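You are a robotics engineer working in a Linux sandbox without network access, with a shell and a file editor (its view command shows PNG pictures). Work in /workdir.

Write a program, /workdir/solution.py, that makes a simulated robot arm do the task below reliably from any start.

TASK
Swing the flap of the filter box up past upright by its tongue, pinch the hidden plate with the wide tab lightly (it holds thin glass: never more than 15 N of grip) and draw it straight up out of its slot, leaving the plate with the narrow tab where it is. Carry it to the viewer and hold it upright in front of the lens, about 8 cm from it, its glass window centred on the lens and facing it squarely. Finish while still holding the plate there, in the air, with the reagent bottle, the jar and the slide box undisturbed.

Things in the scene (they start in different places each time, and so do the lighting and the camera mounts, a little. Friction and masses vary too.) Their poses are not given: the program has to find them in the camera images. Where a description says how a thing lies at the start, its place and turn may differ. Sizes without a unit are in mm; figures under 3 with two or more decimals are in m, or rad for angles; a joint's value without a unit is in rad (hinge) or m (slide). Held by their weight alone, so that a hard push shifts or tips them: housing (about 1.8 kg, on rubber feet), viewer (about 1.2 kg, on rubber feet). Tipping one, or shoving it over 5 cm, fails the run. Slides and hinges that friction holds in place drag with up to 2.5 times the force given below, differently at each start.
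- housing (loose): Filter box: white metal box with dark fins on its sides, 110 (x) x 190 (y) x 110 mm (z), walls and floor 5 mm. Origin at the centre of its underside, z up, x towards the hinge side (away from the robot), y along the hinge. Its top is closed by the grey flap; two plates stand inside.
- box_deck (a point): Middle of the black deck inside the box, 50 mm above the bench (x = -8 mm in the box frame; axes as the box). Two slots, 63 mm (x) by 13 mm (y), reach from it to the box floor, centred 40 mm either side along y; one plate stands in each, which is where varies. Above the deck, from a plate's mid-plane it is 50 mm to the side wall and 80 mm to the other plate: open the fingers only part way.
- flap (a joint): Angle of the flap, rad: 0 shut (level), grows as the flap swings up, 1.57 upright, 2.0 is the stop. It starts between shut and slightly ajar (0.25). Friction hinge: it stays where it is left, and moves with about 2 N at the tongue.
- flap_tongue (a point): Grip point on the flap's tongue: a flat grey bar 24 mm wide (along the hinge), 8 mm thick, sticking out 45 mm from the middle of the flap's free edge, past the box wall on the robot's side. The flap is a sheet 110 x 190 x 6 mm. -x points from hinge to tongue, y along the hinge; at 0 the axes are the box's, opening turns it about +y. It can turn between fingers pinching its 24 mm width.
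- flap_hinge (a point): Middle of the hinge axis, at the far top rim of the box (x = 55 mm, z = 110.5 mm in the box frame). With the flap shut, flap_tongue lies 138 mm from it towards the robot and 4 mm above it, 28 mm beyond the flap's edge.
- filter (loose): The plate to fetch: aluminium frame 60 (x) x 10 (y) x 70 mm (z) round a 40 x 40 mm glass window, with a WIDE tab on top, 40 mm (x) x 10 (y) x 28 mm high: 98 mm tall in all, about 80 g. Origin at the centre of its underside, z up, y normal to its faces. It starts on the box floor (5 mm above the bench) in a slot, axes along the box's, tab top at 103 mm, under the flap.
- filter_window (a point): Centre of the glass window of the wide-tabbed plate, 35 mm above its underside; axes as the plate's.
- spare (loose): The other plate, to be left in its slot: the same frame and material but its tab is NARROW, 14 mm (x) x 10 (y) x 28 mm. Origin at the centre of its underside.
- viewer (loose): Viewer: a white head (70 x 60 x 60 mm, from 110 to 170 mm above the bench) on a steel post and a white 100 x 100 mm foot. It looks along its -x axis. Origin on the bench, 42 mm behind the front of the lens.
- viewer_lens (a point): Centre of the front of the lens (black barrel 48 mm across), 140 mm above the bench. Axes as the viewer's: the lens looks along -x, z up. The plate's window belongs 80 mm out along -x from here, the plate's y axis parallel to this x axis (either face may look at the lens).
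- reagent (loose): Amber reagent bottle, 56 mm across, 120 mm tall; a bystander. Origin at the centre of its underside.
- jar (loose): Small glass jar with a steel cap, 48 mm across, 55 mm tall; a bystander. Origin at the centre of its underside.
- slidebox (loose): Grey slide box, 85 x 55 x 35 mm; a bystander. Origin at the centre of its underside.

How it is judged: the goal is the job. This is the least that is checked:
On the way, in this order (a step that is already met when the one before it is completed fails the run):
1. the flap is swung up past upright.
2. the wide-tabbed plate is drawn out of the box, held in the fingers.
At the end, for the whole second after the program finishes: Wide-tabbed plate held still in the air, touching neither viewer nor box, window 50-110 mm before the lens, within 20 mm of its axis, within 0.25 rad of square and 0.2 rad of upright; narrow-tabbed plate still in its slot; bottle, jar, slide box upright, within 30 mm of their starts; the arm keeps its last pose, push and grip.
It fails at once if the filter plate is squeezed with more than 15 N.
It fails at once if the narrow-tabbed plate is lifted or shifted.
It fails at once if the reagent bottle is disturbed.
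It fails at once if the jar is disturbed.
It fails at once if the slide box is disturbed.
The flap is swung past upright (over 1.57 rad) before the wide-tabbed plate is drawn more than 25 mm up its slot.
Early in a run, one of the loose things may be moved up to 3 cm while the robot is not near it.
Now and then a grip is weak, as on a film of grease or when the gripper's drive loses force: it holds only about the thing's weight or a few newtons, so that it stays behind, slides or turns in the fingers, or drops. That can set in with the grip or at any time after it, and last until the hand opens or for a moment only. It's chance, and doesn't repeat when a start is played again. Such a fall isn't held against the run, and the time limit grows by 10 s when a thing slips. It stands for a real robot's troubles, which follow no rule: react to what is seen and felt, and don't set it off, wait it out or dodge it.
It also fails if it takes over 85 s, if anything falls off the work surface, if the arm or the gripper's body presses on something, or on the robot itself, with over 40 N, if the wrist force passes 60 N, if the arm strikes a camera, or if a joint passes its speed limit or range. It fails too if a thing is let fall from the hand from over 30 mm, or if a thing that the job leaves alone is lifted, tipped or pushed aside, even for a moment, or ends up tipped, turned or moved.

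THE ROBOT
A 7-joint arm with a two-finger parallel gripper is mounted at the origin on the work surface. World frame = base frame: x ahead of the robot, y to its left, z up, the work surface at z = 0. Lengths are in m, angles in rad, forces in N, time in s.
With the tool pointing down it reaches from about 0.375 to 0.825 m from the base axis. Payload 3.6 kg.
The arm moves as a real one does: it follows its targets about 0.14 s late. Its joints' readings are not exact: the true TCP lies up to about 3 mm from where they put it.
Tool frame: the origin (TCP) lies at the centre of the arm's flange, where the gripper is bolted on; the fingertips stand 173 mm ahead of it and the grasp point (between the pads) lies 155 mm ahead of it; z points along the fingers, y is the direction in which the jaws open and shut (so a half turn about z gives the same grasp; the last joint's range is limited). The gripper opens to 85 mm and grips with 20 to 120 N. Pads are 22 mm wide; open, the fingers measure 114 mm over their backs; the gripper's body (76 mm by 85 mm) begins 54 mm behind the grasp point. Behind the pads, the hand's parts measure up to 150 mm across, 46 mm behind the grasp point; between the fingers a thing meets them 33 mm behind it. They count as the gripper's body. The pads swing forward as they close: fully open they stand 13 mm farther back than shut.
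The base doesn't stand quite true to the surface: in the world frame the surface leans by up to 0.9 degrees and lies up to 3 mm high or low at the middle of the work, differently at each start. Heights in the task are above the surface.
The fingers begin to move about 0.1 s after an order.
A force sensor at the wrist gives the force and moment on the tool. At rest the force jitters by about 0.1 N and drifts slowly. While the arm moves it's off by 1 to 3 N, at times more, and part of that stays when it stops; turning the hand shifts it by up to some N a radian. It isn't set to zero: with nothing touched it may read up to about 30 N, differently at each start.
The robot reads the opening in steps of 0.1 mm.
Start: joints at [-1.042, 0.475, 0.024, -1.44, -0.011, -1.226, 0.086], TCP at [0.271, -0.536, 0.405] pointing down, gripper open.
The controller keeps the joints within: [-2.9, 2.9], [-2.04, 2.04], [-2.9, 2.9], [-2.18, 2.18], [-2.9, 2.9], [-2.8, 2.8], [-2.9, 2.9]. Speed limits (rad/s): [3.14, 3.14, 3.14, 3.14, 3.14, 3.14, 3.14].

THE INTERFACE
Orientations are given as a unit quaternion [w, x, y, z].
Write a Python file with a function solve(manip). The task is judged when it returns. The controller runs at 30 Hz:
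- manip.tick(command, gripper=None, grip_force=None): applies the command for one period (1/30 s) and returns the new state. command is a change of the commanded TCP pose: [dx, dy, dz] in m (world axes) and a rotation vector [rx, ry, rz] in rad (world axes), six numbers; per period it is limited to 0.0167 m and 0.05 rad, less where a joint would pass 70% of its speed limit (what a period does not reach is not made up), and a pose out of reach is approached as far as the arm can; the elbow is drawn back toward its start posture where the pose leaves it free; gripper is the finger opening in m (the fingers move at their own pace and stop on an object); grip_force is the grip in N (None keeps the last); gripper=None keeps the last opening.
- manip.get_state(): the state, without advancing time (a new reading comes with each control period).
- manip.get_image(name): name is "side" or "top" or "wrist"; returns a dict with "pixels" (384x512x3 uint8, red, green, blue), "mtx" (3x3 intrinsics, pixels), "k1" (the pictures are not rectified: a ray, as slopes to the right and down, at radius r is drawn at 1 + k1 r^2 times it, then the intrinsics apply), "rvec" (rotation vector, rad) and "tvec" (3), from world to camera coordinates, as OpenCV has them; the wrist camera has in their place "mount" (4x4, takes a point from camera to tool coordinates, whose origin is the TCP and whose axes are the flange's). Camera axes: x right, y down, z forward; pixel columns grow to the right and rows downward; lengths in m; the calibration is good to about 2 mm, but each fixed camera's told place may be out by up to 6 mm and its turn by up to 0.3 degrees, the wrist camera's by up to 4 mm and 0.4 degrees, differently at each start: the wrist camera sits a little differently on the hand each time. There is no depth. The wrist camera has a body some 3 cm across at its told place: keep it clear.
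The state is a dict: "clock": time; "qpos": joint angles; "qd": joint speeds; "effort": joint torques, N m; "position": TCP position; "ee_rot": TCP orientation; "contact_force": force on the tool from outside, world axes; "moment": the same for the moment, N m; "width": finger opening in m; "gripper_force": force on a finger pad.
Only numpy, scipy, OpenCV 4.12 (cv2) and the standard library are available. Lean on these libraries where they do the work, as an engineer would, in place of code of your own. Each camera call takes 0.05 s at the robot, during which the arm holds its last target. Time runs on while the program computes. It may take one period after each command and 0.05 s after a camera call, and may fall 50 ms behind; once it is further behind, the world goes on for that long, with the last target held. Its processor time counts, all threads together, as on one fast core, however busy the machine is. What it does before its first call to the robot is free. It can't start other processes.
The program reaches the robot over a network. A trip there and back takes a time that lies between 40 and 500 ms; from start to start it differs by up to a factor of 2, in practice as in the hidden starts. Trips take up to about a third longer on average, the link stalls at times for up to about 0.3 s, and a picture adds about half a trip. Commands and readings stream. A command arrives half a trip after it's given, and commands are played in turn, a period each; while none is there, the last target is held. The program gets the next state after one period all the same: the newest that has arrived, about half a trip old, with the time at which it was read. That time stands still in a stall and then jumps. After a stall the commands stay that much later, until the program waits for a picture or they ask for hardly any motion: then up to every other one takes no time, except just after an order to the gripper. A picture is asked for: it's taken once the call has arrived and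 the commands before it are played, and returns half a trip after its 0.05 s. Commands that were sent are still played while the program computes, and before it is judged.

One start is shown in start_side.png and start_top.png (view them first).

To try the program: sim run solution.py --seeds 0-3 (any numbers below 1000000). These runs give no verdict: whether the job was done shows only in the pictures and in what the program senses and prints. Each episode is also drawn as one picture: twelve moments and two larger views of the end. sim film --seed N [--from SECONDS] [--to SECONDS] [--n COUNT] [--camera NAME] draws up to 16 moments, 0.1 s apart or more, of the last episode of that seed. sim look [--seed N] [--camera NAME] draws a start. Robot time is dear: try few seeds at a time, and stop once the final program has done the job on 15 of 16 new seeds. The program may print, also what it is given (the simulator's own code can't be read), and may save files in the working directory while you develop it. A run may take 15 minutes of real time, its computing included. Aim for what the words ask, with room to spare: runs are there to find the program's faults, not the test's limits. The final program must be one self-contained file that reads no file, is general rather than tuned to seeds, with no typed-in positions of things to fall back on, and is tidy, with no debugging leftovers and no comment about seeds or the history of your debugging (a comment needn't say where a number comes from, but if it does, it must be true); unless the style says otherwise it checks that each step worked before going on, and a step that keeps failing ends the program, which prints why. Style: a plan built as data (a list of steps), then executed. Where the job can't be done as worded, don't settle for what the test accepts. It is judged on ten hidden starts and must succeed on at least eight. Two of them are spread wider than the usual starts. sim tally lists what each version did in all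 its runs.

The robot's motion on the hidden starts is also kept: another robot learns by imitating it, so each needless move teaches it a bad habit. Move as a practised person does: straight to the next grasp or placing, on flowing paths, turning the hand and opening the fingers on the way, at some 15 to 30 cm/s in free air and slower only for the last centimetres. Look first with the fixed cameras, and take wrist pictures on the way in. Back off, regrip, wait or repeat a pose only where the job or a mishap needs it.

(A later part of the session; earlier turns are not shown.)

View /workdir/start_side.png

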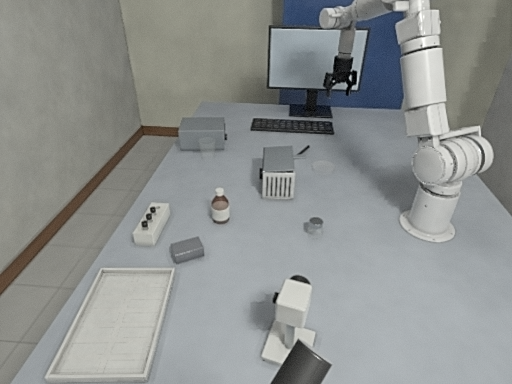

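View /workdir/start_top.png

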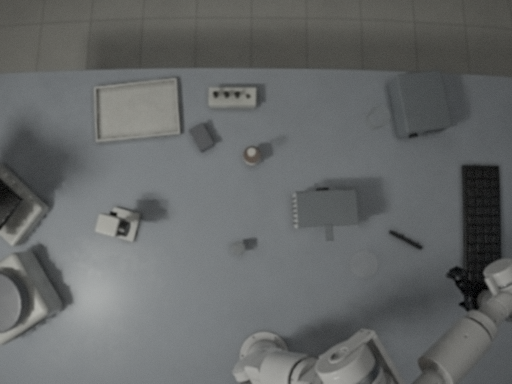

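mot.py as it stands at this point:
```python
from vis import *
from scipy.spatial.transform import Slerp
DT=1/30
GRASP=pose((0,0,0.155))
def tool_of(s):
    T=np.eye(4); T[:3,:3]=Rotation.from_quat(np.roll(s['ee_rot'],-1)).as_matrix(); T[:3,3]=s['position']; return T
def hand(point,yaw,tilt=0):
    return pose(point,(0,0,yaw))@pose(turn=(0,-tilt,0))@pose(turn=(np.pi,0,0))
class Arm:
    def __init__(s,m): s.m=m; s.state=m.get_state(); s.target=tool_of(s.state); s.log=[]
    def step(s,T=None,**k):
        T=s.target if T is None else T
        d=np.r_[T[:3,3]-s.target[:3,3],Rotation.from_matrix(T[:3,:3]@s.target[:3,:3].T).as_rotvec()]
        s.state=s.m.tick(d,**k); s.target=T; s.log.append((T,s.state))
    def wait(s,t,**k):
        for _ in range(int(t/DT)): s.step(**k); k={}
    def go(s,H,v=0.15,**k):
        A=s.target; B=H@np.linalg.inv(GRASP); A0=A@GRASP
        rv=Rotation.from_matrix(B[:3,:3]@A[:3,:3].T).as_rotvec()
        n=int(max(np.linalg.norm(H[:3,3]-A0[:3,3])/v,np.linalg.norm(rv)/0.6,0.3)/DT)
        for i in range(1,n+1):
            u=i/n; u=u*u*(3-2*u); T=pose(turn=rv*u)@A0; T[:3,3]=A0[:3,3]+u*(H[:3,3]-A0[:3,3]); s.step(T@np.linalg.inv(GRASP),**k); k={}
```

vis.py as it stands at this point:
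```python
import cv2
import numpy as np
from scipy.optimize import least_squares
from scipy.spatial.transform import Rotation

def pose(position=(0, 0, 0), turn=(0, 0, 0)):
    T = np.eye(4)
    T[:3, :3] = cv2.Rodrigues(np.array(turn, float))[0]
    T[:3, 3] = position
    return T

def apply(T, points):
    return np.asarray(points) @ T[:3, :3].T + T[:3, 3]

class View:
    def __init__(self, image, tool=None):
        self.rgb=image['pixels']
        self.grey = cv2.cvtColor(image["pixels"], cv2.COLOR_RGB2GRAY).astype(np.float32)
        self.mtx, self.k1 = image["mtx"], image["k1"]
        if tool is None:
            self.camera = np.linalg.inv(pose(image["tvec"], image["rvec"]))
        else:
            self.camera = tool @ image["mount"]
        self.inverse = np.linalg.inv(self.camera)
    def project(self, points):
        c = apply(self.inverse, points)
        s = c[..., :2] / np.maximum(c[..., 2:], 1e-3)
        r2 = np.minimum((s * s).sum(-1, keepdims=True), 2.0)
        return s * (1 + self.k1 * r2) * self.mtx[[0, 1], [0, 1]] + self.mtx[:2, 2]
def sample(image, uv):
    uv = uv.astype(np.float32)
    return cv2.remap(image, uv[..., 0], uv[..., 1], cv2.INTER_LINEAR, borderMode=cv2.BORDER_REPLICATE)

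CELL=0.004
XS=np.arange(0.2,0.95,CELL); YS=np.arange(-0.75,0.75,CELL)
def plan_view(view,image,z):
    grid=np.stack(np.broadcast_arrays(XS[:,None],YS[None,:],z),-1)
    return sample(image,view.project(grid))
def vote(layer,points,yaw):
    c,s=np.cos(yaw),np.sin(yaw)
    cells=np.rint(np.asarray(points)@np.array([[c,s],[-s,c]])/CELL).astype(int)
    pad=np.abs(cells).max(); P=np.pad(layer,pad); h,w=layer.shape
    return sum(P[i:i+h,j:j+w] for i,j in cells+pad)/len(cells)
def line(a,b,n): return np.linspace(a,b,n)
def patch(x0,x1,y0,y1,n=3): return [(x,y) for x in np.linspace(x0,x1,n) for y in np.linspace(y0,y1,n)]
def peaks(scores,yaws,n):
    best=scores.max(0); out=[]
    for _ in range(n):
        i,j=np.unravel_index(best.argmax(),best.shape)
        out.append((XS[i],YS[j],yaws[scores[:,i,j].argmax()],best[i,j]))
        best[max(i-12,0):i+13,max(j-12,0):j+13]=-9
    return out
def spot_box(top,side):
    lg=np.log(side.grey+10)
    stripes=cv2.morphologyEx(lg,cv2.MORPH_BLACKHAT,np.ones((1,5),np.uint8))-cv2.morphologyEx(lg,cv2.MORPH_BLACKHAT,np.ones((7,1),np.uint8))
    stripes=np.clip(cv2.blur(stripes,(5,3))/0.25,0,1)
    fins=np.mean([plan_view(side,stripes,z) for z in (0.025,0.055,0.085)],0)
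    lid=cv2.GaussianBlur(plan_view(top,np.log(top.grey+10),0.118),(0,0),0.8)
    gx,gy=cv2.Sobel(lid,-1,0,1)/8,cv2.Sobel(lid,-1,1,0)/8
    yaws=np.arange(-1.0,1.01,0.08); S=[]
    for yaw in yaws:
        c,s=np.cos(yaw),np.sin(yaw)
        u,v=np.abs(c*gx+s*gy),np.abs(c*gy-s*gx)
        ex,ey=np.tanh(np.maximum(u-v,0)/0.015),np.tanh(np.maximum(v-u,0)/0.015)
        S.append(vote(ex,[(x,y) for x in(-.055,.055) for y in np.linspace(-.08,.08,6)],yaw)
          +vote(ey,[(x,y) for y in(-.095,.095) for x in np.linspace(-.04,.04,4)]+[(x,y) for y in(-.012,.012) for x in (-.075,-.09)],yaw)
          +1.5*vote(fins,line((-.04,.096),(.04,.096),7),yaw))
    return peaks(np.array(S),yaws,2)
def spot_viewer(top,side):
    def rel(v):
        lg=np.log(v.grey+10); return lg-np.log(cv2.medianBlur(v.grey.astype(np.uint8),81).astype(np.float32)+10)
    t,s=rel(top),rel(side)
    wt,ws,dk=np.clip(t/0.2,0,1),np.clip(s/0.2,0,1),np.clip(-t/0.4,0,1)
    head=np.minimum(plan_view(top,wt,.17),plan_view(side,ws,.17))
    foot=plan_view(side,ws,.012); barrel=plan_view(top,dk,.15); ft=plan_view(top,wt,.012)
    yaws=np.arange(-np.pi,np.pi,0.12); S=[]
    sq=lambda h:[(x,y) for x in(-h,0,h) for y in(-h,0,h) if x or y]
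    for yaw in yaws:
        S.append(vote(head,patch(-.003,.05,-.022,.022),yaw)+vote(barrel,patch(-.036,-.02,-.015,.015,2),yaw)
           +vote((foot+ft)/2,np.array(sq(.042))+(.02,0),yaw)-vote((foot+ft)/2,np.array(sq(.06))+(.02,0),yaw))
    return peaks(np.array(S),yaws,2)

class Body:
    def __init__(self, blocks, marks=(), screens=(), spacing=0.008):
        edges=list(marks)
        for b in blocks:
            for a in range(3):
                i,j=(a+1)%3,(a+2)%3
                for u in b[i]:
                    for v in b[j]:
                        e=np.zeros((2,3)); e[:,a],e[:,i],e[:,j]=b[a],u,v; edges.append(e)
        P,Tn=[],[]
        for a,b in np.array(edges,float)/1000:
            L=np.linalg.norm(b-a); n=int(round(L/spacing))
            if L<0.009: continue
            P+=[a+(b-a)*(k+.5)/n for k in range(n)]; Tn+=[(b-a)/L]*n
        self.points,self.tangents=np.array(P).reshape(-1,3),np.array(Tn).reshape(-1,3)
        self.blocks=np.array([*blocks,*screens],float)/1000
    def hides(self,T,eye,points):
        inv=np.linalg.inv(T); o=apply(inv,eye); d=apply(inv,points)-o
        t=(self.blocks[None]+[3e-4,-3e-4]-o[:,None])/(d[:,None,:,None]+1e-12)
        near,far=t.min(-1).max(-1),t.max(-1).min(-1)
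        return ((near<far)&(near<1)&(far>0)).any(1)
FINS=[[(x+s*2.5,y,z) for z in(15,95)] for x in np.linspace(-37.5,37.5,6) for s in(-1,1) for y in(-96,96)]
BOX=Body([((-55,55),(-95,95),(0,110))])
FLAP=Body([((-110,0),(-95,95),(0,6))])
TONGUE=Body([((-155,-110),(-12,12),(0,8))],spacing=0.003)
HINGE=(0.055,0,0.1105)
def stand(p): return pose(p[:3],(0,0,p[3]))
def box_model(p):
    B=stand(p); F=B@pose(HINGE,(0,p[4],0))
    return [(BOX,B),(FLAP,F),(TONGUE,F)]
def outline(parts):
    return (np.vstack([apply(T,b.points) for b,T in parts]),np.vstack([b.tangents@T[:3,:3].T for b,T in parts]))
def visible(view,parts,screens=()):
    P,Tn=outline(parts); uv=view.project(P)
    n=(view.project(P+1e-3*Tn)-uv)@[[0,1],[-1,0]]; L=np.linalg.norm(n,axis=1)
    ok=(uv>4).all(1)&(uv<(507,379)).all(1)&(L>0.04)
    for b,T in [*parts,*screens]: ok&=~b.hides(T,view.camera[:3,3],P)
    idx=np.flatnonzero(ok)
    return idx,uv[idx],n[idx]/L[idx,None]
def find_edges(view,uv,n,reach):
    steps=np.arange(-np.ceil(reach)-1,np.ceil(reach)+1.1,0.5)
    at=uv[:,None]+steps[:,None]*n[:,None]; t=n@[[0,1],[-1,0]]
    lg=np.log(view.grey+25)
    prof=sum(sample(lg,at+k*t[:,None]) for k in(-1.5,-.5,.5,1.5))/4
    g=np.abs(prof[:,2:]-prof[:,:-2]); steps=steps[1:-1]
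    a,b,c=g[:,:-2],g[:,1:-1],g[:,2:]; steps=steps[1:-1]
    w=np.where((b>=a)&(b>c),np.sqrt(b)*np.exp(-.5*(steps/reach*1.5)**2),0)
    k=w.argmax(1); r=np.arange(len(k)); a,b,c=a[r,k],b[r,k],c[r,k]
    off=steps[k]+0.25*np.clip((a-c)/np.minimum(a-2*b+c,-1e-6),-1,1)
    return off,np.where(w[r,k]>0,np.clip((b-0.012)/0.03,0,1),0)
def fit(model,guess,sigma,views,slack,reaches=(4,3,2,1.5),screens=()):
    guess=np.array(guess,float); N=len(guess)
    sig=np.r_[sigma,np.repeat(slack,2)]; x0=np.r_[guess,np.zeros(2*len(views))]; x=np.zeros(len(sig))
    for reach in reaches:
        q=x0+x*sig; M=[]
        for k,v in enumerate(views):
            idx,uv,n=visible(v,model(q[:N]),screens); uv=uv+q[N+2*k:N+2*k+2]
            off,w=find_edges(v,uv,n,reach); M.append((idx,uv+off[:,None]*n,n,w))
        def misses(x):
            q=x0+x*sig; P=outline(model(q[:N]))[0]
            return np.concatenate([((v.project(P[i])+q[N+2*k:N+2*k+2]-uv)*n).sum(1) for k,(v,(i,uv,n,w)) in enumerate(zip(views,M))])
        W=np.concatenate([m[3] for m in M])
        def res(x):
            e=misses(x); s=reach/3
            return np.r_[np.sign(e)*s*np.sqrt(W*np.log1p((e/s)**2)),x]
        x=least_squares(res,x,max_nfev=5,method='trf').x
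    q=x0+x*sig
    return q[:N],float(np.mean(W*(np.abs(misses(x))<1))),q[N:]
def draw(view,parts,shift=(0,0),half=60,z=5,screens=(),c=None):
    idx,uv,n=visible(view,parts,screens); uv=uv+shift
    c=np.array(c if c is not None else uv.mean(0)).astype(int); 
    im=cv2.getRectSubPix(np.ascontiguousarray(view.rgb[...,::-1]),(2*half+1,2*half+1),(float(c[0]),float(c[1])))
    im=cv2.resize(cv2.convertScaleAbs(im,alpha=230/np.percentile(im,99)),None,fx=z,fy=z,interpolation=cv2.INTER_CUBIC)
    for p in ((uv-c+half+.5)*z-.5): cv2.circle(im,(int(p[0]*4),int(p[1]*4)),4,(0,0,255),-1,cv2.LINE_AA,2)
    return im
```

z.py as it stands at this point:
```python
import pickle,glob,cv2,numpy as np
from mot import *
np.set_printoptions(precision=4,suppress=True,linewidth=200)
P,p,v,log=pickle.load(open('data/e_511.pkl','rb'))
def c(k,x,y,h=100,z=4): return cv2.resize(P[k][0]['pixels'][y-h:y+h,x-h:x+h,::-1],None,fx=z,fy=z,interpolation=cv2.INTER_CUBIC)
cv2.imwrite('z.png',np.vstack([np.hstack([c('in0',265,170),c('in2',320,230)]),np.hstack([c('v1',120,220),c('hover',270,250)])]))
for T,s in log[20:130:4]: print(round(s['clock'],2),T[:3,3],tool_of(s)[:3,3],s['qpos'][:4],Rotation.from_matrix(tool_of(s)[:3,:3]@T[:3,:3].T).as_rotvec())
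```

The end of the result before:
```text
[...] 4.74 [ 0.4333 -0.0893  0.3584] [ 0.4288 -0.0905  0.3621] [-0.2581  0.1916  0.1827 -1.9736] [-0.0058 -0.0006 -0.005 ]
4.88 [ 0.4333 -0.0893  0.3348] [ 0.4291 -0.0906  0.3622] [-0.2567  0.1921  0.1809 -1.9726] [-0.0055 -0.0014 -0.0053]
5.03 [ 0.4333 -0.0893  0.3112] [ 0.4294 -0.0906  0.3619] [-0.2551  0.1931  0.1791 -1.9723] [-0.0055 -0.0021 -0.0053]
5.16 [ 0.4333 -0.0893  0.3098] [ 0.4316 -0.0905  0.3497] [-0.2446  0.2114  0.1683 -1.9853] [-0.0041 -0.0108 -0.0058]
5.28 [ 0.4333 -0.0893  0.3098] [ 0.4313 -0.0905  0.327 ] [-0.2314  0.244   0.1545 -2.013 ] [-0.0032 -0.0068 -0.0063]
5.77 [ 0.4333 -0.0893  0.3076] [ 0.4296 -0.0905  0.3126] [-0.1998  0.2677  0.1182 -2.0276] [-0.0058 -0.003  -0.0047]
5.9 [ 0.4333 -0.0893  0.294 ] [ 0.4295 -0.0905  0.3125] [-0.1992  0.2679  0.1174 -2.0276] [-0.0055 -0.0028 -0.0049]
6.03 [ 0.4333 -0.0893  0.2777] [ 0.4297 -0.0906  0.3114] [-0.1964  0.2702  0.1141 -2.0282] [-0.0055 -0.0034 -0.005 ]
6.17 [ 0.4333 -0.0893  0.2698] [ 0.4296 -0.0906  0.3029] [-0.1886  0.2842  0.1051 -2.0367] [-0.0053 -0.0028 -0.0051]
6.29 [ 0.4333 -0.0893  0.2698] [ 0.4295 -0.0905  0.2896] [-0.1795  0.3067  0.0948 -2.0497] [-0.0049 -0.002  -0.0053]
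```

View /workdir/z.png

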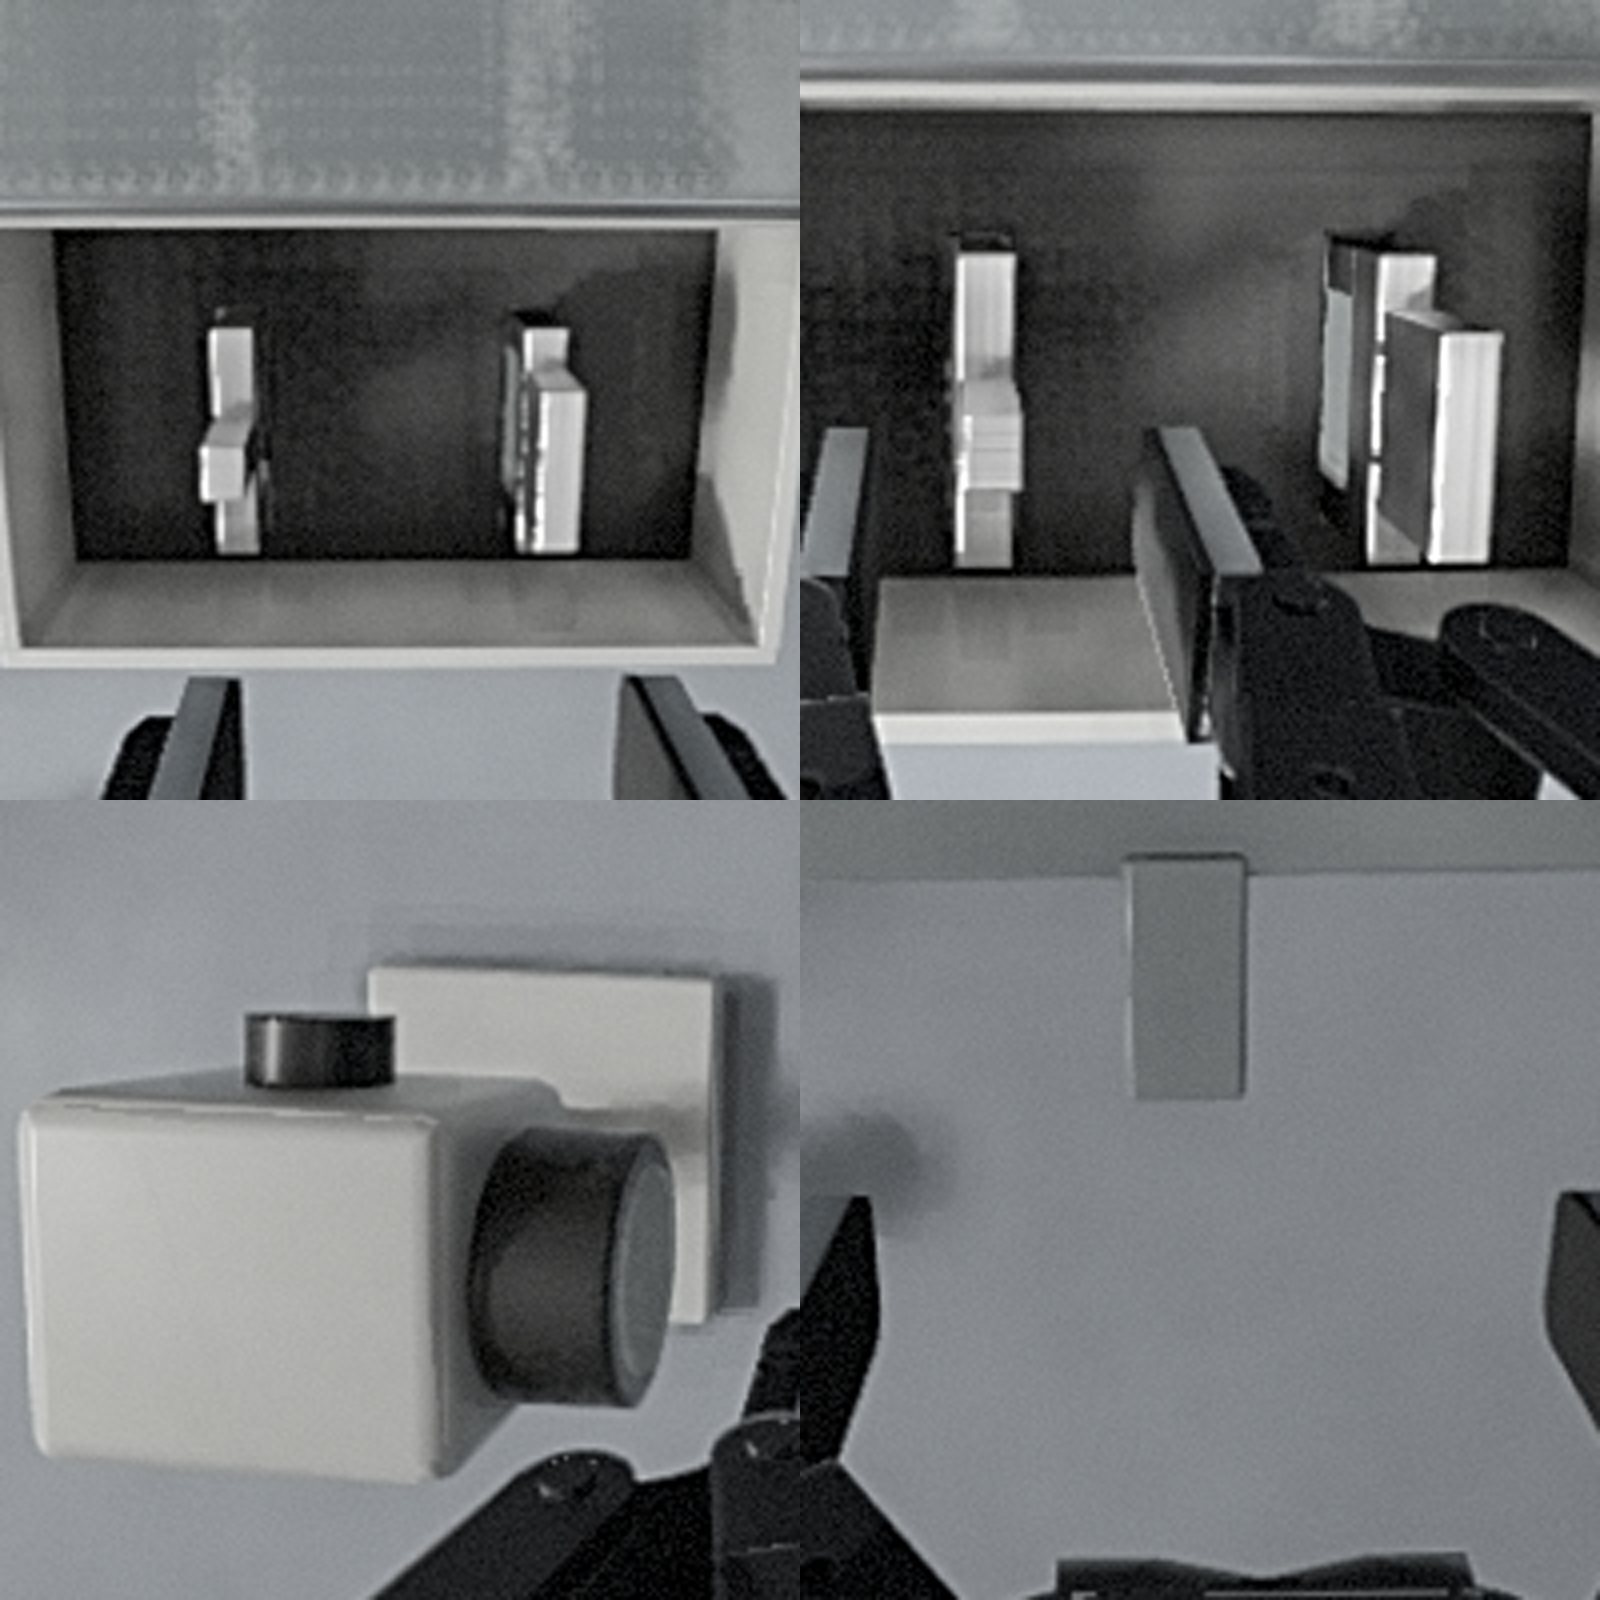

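```bash
cd /workdir; cat > t3.py <<'E'
from mot import *
import pickle,glob,time
fs=sorted(glob.glob('data/p*.pkl'),key=lambda f:int(f.split('_')[1][:-4]))
D=[pickle.load(open(f,'rb')) for f in fs]
np.set_printoptions(precision=4,suppress=True,linewidth=200)
def pads(w=85.4,tip=160,t=7):
    h=w/2; M=[]
    for s in(-1,1):
        M+=[[(11,s*h,tip),(11,s*(h+t),tip)]]*2+[[(11,s*h,tip),(-11,s*h,tip)],[(-11,s*h,tip),(-11,s*h,tip-25)]]
    return M
import vis
class B2(Body):
    def __init__(s,M):
        P=[];T=[]
        for a,b in np.array(M,float)/1000:
            L=np.linalg.norm(b-a);n=max(int(L/.002),1);P+=[a+(b-a)*(k+1)/(n+1) for k in range(n)];T+=[(b-a)/L]*n
        s.points=np.array(P);s.tangents=np.array(T)
    def hides(s,T,e,p): return np.zeros(len(p),bool)
PB=B2(pads()); I=[];R=[]
for d in D:
    v=View(d['wrist'],np.eye(4)); model=lambda p:[(PB,pose(p[:3],(0,0,p[3])))]
    p,q,sh=fit(model,[0,0,0,0],[.004]*3+[.004],[v],[.01],(14,8,4,2,1.5)); print(p*1e3,q);R.append(p)
    I.append(draw(v,model(p),half=120,z=3,c=(270,280))[220:520])
print(np.mean(R,0)*1e3,np.std(R,0)*1e3)
cv2.imwrite('z.png',np.vstack([np.hstack(I[2*r:2*r+2]) for r in range(6)]))
E
python3 t3.py
```

View /workdir/z.png

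```text
[-3.1093  1.3163 -2.9239 -0.6703] 0.7554959058761597
[-0.639  -2.4878 -2.2143 -1.6038] 0.7758620977401733
[-2.0176  0.6734 -1.2513  1.8526] 0.8037759065628052
[-0.719   0.2037 -3.3177 -0.2311] 0.7124848365783691
[-0.3565  0.1454  1.4673 -0.8317] 0.7771772146224976
[3.52   1.1208 0.2331 0.6517] 0.7758620977401733
[-1.1533  1.3008 -4.5618  0.1057] 0.7142709493637085
[-0.4371 -1.1234 -2.7491  3.8444] 0.8200307488441467
[ 0.0638 -1.2432 -2.4218  0.644 ] 0.7841350436210632
[-1.1192  1.7151 -2.5476  0.4974] 0.6151192784309387
[-1.7787 -2.4053  0.2944 -1.5913] 0.7718488574028015
[-3.6111  1.7957 -1.9164 -0.6271] 0.6724137663841248
[-0.9464  0.0843 -1.8258  0.17  ] [1.7179 1.4737 1.6511 1.4621]
```

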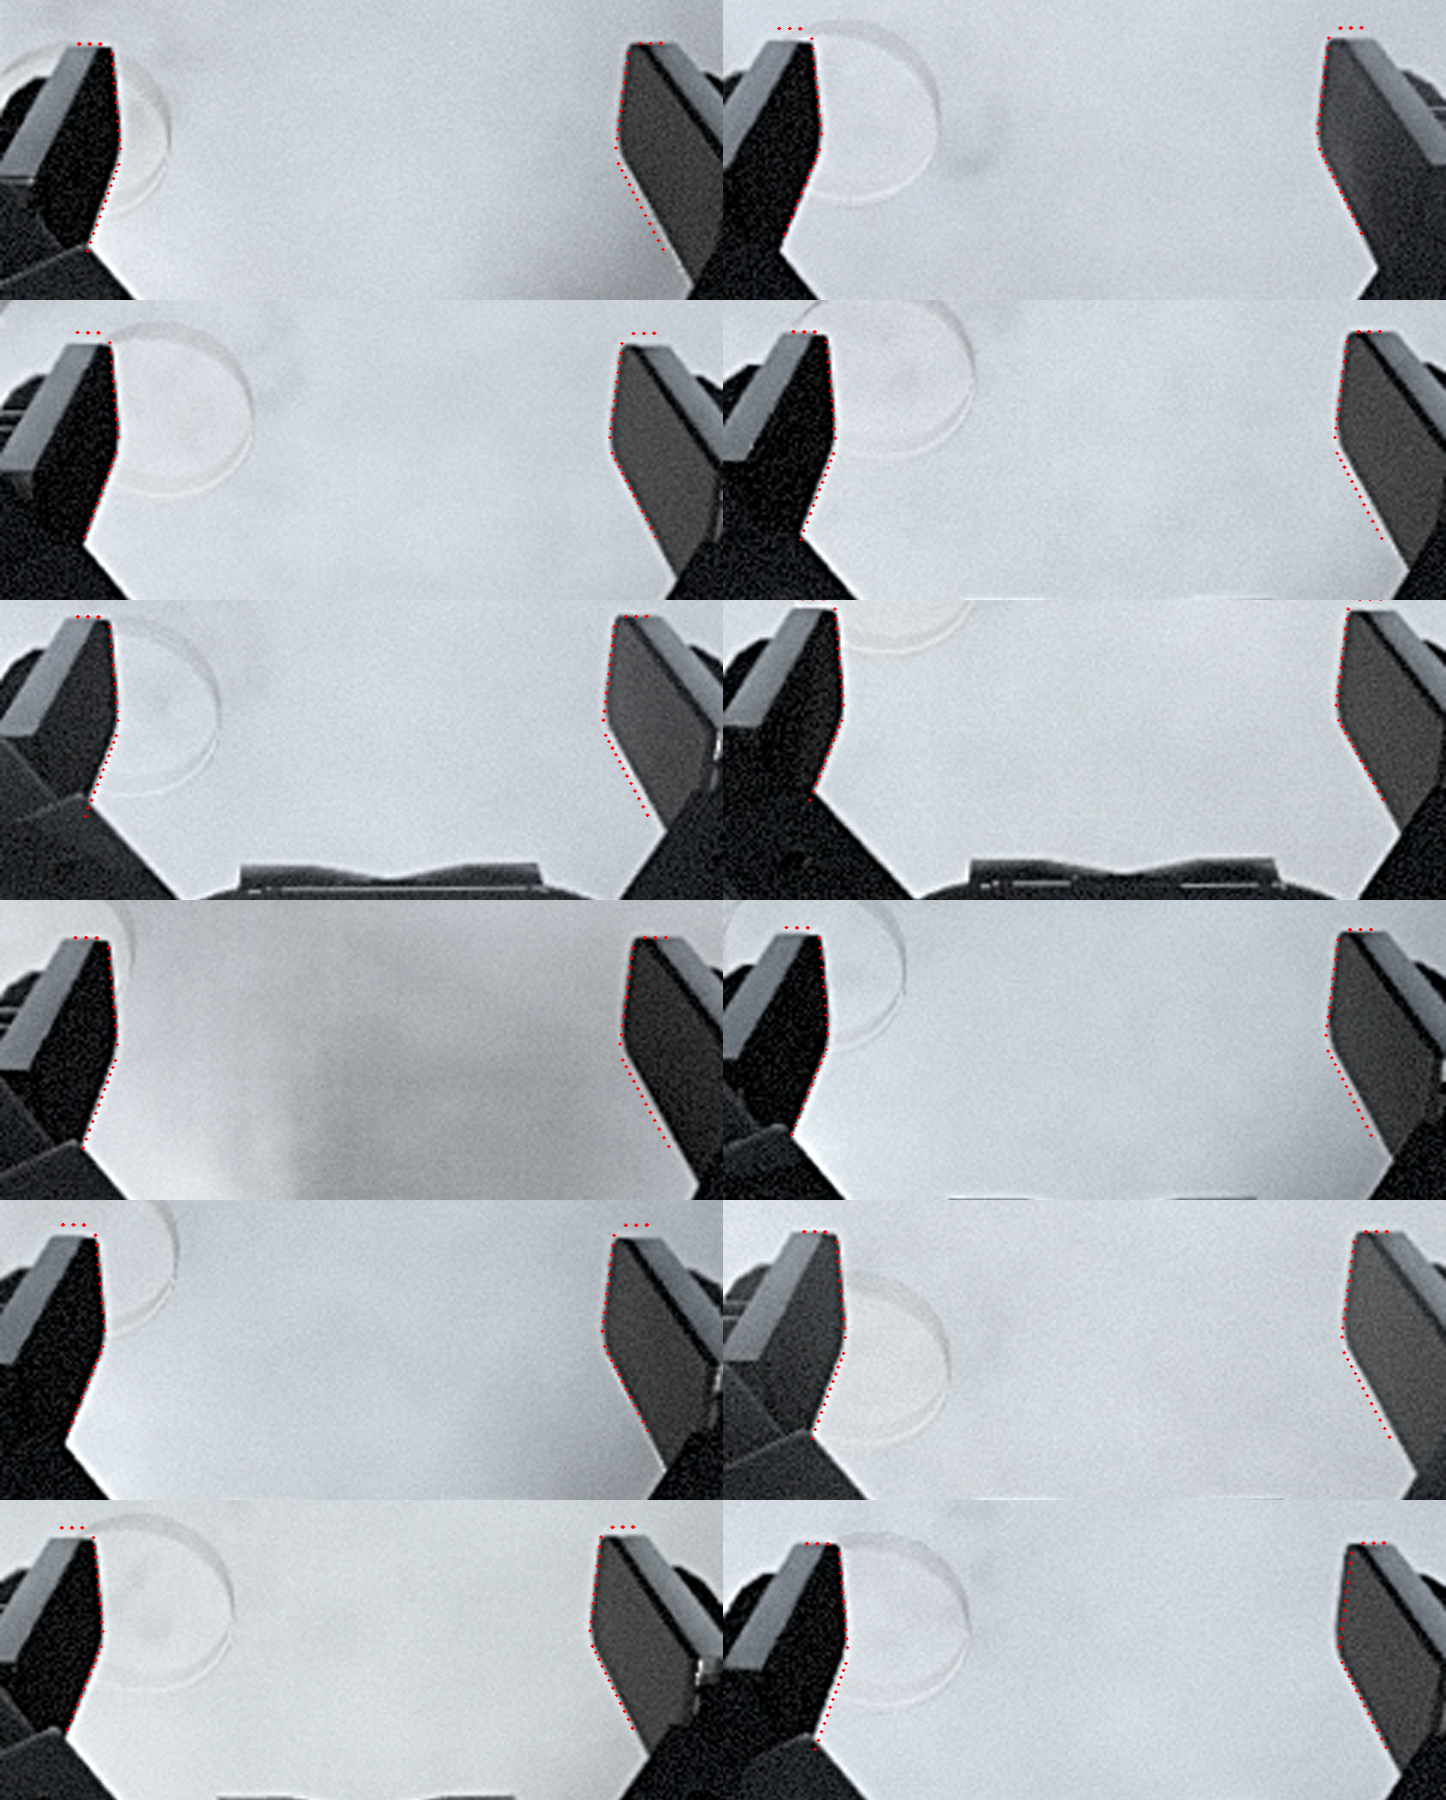

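```bash
cd /workdir; python3 - <<'E'
s=open('vis.py').read()
s=s.replace("    lg=np.log(view.grey+25)\n    prof=sum(sample(lg,at+k*t[:,None]) for k in(-1.5,-.5,.5,1.5))/4\n","    prof=sum(sample(view.grey,at+k*t[:,None]) for k in(-1.5,-.5,.5,1.5))/4\n    prof/=prof.mean(1,keepdims=True)+25\n")
open('vis.py','w').write(s)
E
cat > t4.py <<'E'
from mot import *
import pickle,glob,time
fs=sorted(glob.glob('data/p*.pkl'),key=lambda f:int(f.split('_')[1][:-4]))
D=[pickle.load(open(f,'rb')) for f in fs]
np.set_printoptions(precision=2,suppress=True,linewidth=200)
class B2(Body):
    def __init__(s,M,n=8):
        P=[];T=[]
        for a,b in np.array(M,float)/1000:
            L=np.linalg.norm(b-a);P+=[a+(b-a)*(k+1)/(n+1) for k in range(n)];T+=[(b-a)/L]*n
        s.points=np.array(P);s.tangents=np.array(T)
    def hides(s,T,e,p): return np.zeros(len(p),bool)
def pads(a,w=85.4,tip=160,t=7):
    h=w/2; M=[]
    for s in(-1,1): M+=[[(a,s*h,tip),(a,s*(h+t),tip)],[(a,s*h,tip),(-a,s*h,tip)],[(-a,s*h,tip),(-a,s*h,tip-22)]]
    return B2(M)
R=[]
for d in D:
    v=View(d['wrist'],np.eye(4)); model=lambda p:[(pads(p[3]*1e3),pose(p[:3]))]
    p,q,sh=fit(model,[0,0,0,.01],[.004]*3+[.002],[v],[.01],(14,8,4,2,1.5)); print(p*1e3,q);R.append(p)
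print(np.mean(R,0)*1e3,np.std(R,0)*1e3)
off=R[0][:3]
P,p0,v0,log=pickle.load(open('data/e_511.pkl','rb'))
def W(k): return View(P[k][0],tool_of(P[k][1])@pose(-off))
HAND=Body([],screens=[((-12,12),(-75,75),(60,173))])
HEAD=Body([((-35,35),(-30,30),(110,170))],spacing=.005);FOOT=Body([((-50,50),(-50,50),(0,12))])
ang=np.linspace(0,2*np.pi,15); ring=np.c_[0*ang,24*np.cos(ang),140+24*np.sin(ang)]
RING=Body([],marks=list(zip(ring[:-1],ring[1:]))[:9]+[[(0,s*24,140),(25,s*24,140)] for s in(-1,1)],screens=[((1,30),(-20,20),(120,160))],spacing=.004)
def vm(p):
    V=stand(p); return [(HEAD,V@pose((p[4],0,0))),(FOOT,V@pose((p[5],0,p[6]))),(RING,V@pose((-.042,0,0)))]
g=[v0[0],v0[1],0,v0[2],.022,.02,0]
I=[]
vs=[W('v0'),W('v1'),View(P['top'][0]),View(P['side'][0])]
p,q,sh=fit(vm,g,[.01,.01,.005,.1,.005,.005,.003],vs,[1,1,2,2],(12,8,5,3,2,1.5)); print(p*1e3,q,sh)
I+=[draw(vs[0],vm(p),sh[:2],100,3),draw(vs[1],vm(p),sh[2:4],100,3),draw(vs[3],vm(p),sh[6:],33,9)]
WALLS=Body([((-55,55),(-95,95),(0,50))][:0],marks=[[(x,-y,z),(x,y,z)] for x,y,z in[(-55,95,110),(-50,90,110),(50,90,110),(-50,90,50)]]+[[(-x,s*y,z),(x,s*y,z)] for s in(-1,1) for x,y,z in[(55,95,110),(50,90,110),(50,90,50)]],screens=[((51,55),(-95,95),(0,109))])
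def plate(w): return Body([],marks=[[(-w,y,98),(w,y,98)] for y in(-5,5)]+[[(x,-5,98),(x,5,98)] for x in(-w,w)]+[[(s*w,y,70),(s*30,y,70)] for y in(-5,5) for s in(-1,1)]+[[(x,-5,70),(x,5,70)] for x in(-30,30)],screens=[((-w,w),(-5,5),(70,98))],spacing=.002)
WI,NA=plate(20),plate(7)
def om(p):
    B=stand(p);F=B@pose(HINGE,(0,p[4],0));return [(WALLS,B),(FLAP,F),(WI,B@pose((-.008+p[5],-.04+p[6],.005))),(NA,B@pose((-.008+p[7],.04+p[8],.005)))]
for k in ['hover','hover2','at']:
    v=W(k); p,q,sh=fit(box_model,p0,[.01,.01,.005,.1,.03],[v],[.01],(12,8,5,3,2,1.5)); print(k,p*1e3,q)
    if k=='hover': I.append(draw(v,box_model(p),half=150,z=2,c=(265,140)))
for k in ['in0','in1','in2']:
    v=W(k); p,q,sh=fit(om,[*p[:4],1.9,0,0,0,0],[.01,.01,.005,.1,.1]+[.001]*4,[v],[.01],(8,5,3,2,1.5),[(HAND,tool_of(P[k][1]))]); print(k,p*1e3,q)
    if k!='in2': I.append(draw(v,om(p),half=150,z=2,c=(265,160)))
I=[i[:600,:600] for i in I]
cv2.imwrite('z.png',np.vstack([np.hstack(I[:3]),np.hstack(I[3:])]))
E
sed -i 's/if L<0.009: continue/if L<0.009 and spacing>.004: continue/' vis.py; python3 t4.py
```

View /workdir/z.png

```text
[-2.36  1.51 -2.13  9.6 ] 1.0
[-1.9  -2.46 -1.72  9.87] 1.0
[-3.31  0.7  -0.81  9.91] 1.0
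[ 0.07  0.35 -2.69  9.79] 1.0
[0.49 0.32 2.09 9.77] 1.0
[2.35 1.13 0.65 9.89] 1.0
[-0.36  1.47 -3.87  9.76] 1.0
[-0.36 -0.84 -2.04  9.77] 1.0
[-1.27 -1.19 -1.95  9.8 ] 1.0
[-0.39  1.84 -1.94  9.89] 1.0
[-2.66 -2.3   0.81  9.8 ] 1.0
[-3.51  1.32 -0.04  9.83] 1.0
[-1.1   0.16 -1.14  9.81] [1.65 1.44 1.63 0.08]
[ 470.73  235.02   -7.97 1605.09    6.18   11.54   -5.35] 0.6973555684089661 [ 2.04  0.5  -1.18 -0.42 -2.42 -1.66  0.6  -2.99]
hover [ 510.22 -118.55   -1.94 -316.88   10.04] 0.7536219954490662
hover2 [ 507.87 -117.87   -3.31 -316.1    10.61] 0.5929433107376099
at [ 508.35 -118.19   -2.67 -322.54   14.16] 0.8241147994995117
in0 [ 508.15 -115.84    0.43 -345.79 1906.96    0.15   -0.27    0.01   -0.06] 0.8913164734840393
in1 [ 507.09 -116.73    0.11 -350.95 1918.79    1.3    -0.28    0.54   -0.3 ] 0.7646064758300781
in2 [ 506.45 -117.22   -0.54 -348.1  1925.07    1.7    -0.09    0.99    0.07] 0.7749823331832886
```

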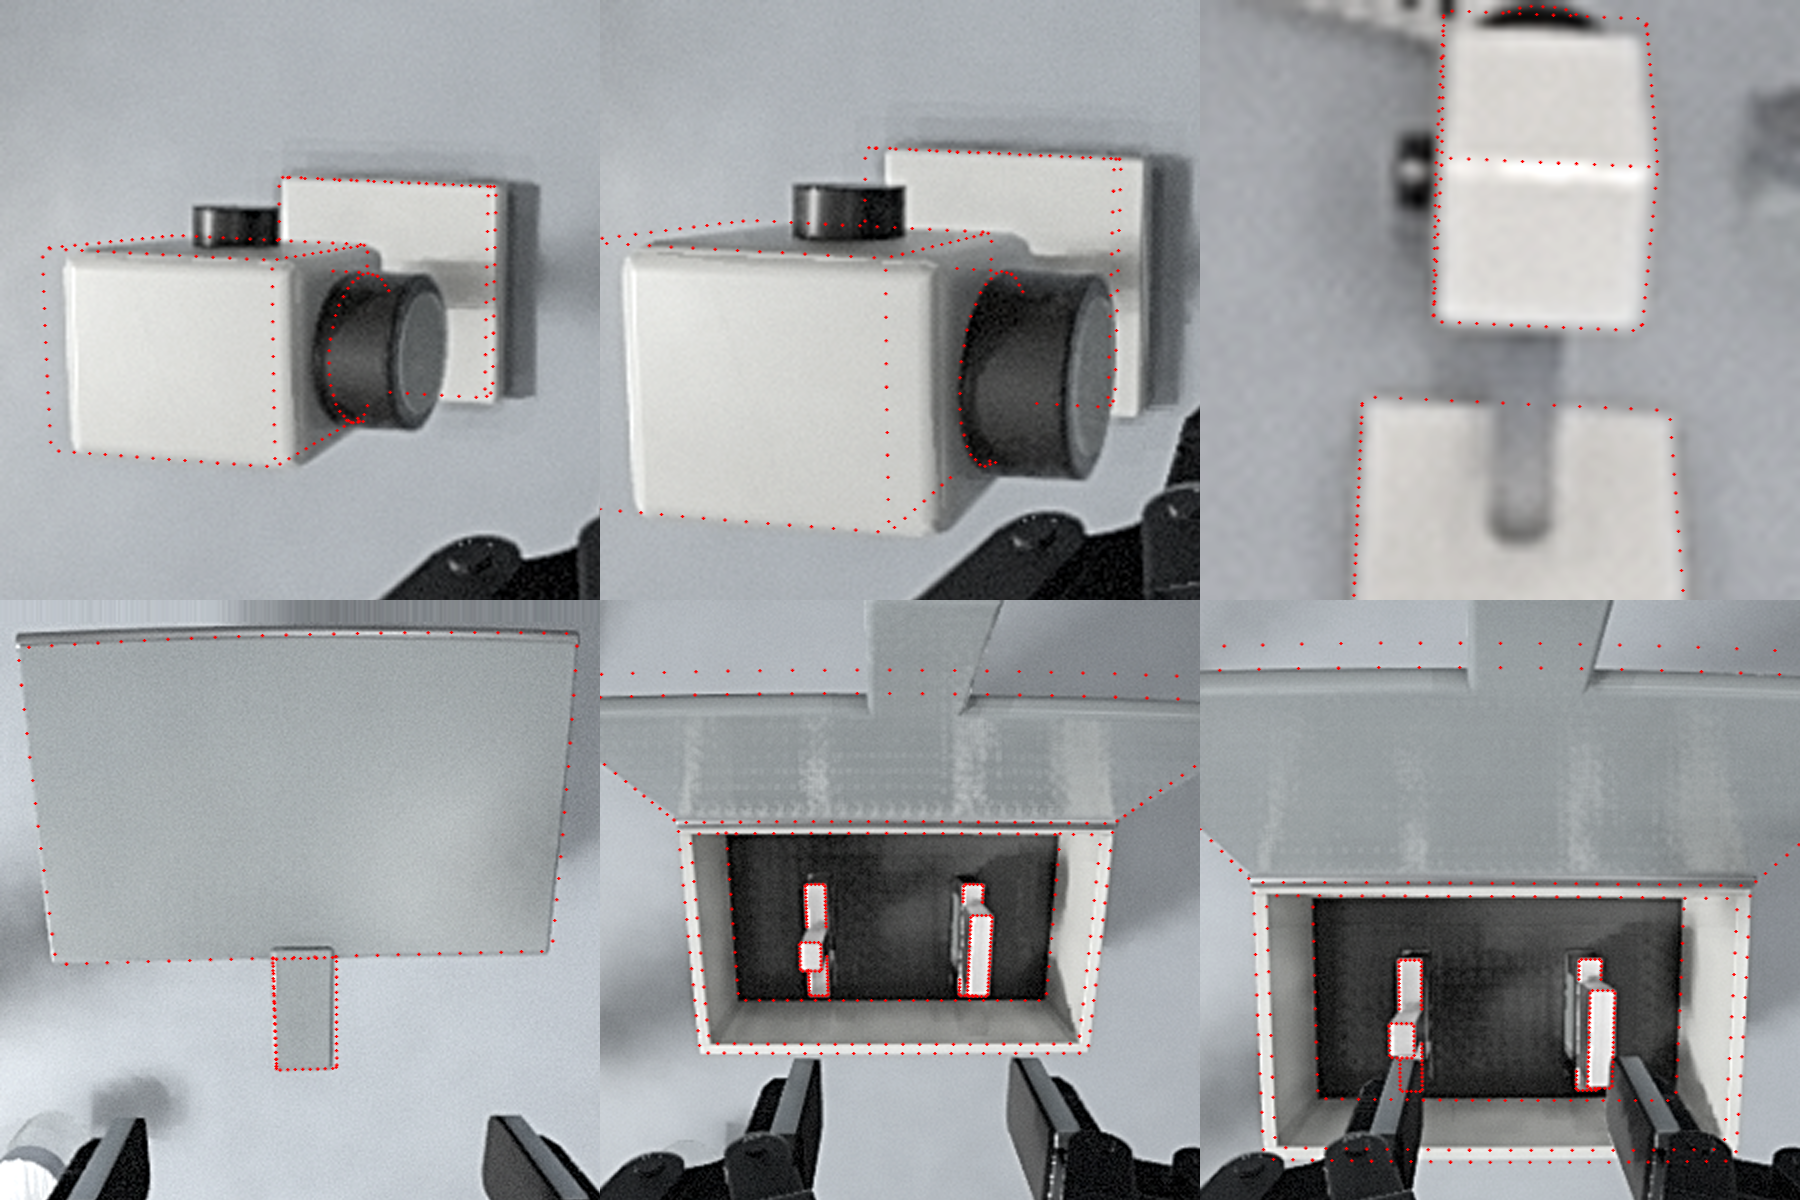

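```bash
cd /workdir; cat > t5.py <<'E'
exec(open('t4.py').read().split("R=[]")[0])
off=np.array([-1.3,1.4,-1])/1e3
P,p0,v0,log=pickle.load(open('data/e_511.pkl','rb'))
def fk(q,L,sg=(1,-1,-1)):
    T=pose((0,0,L[0]),(0,0,q[0]))@pose(turn=(0,q[1],0))@pose((0,0,L[1]),(0,0,q[2]))@pose((L[4],0,0),(0,-q[3],0))@pose((L[5],0,L[2]),(0,0,q[4]))@pose(turn=(0,-q[5],0))@pose((L[6],0,L[3]),(0,0,q[6]))
    return T
S=[s for T,s in log[::5]]
r=least_squares(lambda L:np.concatenate([fk(s['qpos'],L)[:3,3]-s['position'] for s in S]),[.4,.4,.4,.27,0,0,0]);print(r.x*1e3,np.abs(r.fun).max())
def W(k): return View(P[k][0],tool_of(P[k][1])@pose(-off))
HEAD=Body([((-34,34),(-29,29),(111,169))],spacing=.005);FOOT=Body([((-50,50),(-50,50),(0,12))])
ang=np.linspace(0,2*np.pi,15); ring=np.c_[0*ang,24*np.cos(ang),140+24*np.sin(ang)]
RING=Body([],marks=list(zip(ring[:-1],ring[1:])),screens=[((1,30),(-18,18),(122,158))],spacing=.004)
def vm(p):
    V=stand(p); return [(HEAD,V@pose((p[4],0,0))),(FOOT,V@pose((p[5],0,p[6]))),(RING,V@pose((-.042,0,0)))]
vs=[W('v0'),W('v1')]
p,q,sh=max([fit(vm,[.473,y,0,1.61,.022,.022,0],[.01,.01,.005,.1,.005,.005,.003],vs,[.5,.5],(8,5,3,2,1.5)) for y in (.2,.205,.21,.215,.22)],key=lambda r:r[1]); print(p*1e3,q,sh)
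cv2.imwrite('z.png',np.hstack([draw(vs[0],vm(p),sh[:2],100,4),draw(vs[1],vm(p),sh[2:4],100,4)]))
E
python3 t5.py
```

View /workdir/z.png

```text
[397.61 393.29 403.05 173.32  -0.27  33.52 -44.15] 0.05334561645941631
[ 471.88  211.37   -2.32 1609.29   17.98   22.53    2.32] 0.8515077233314514 [-0.92  0.78  0.57  0.3 ]
```

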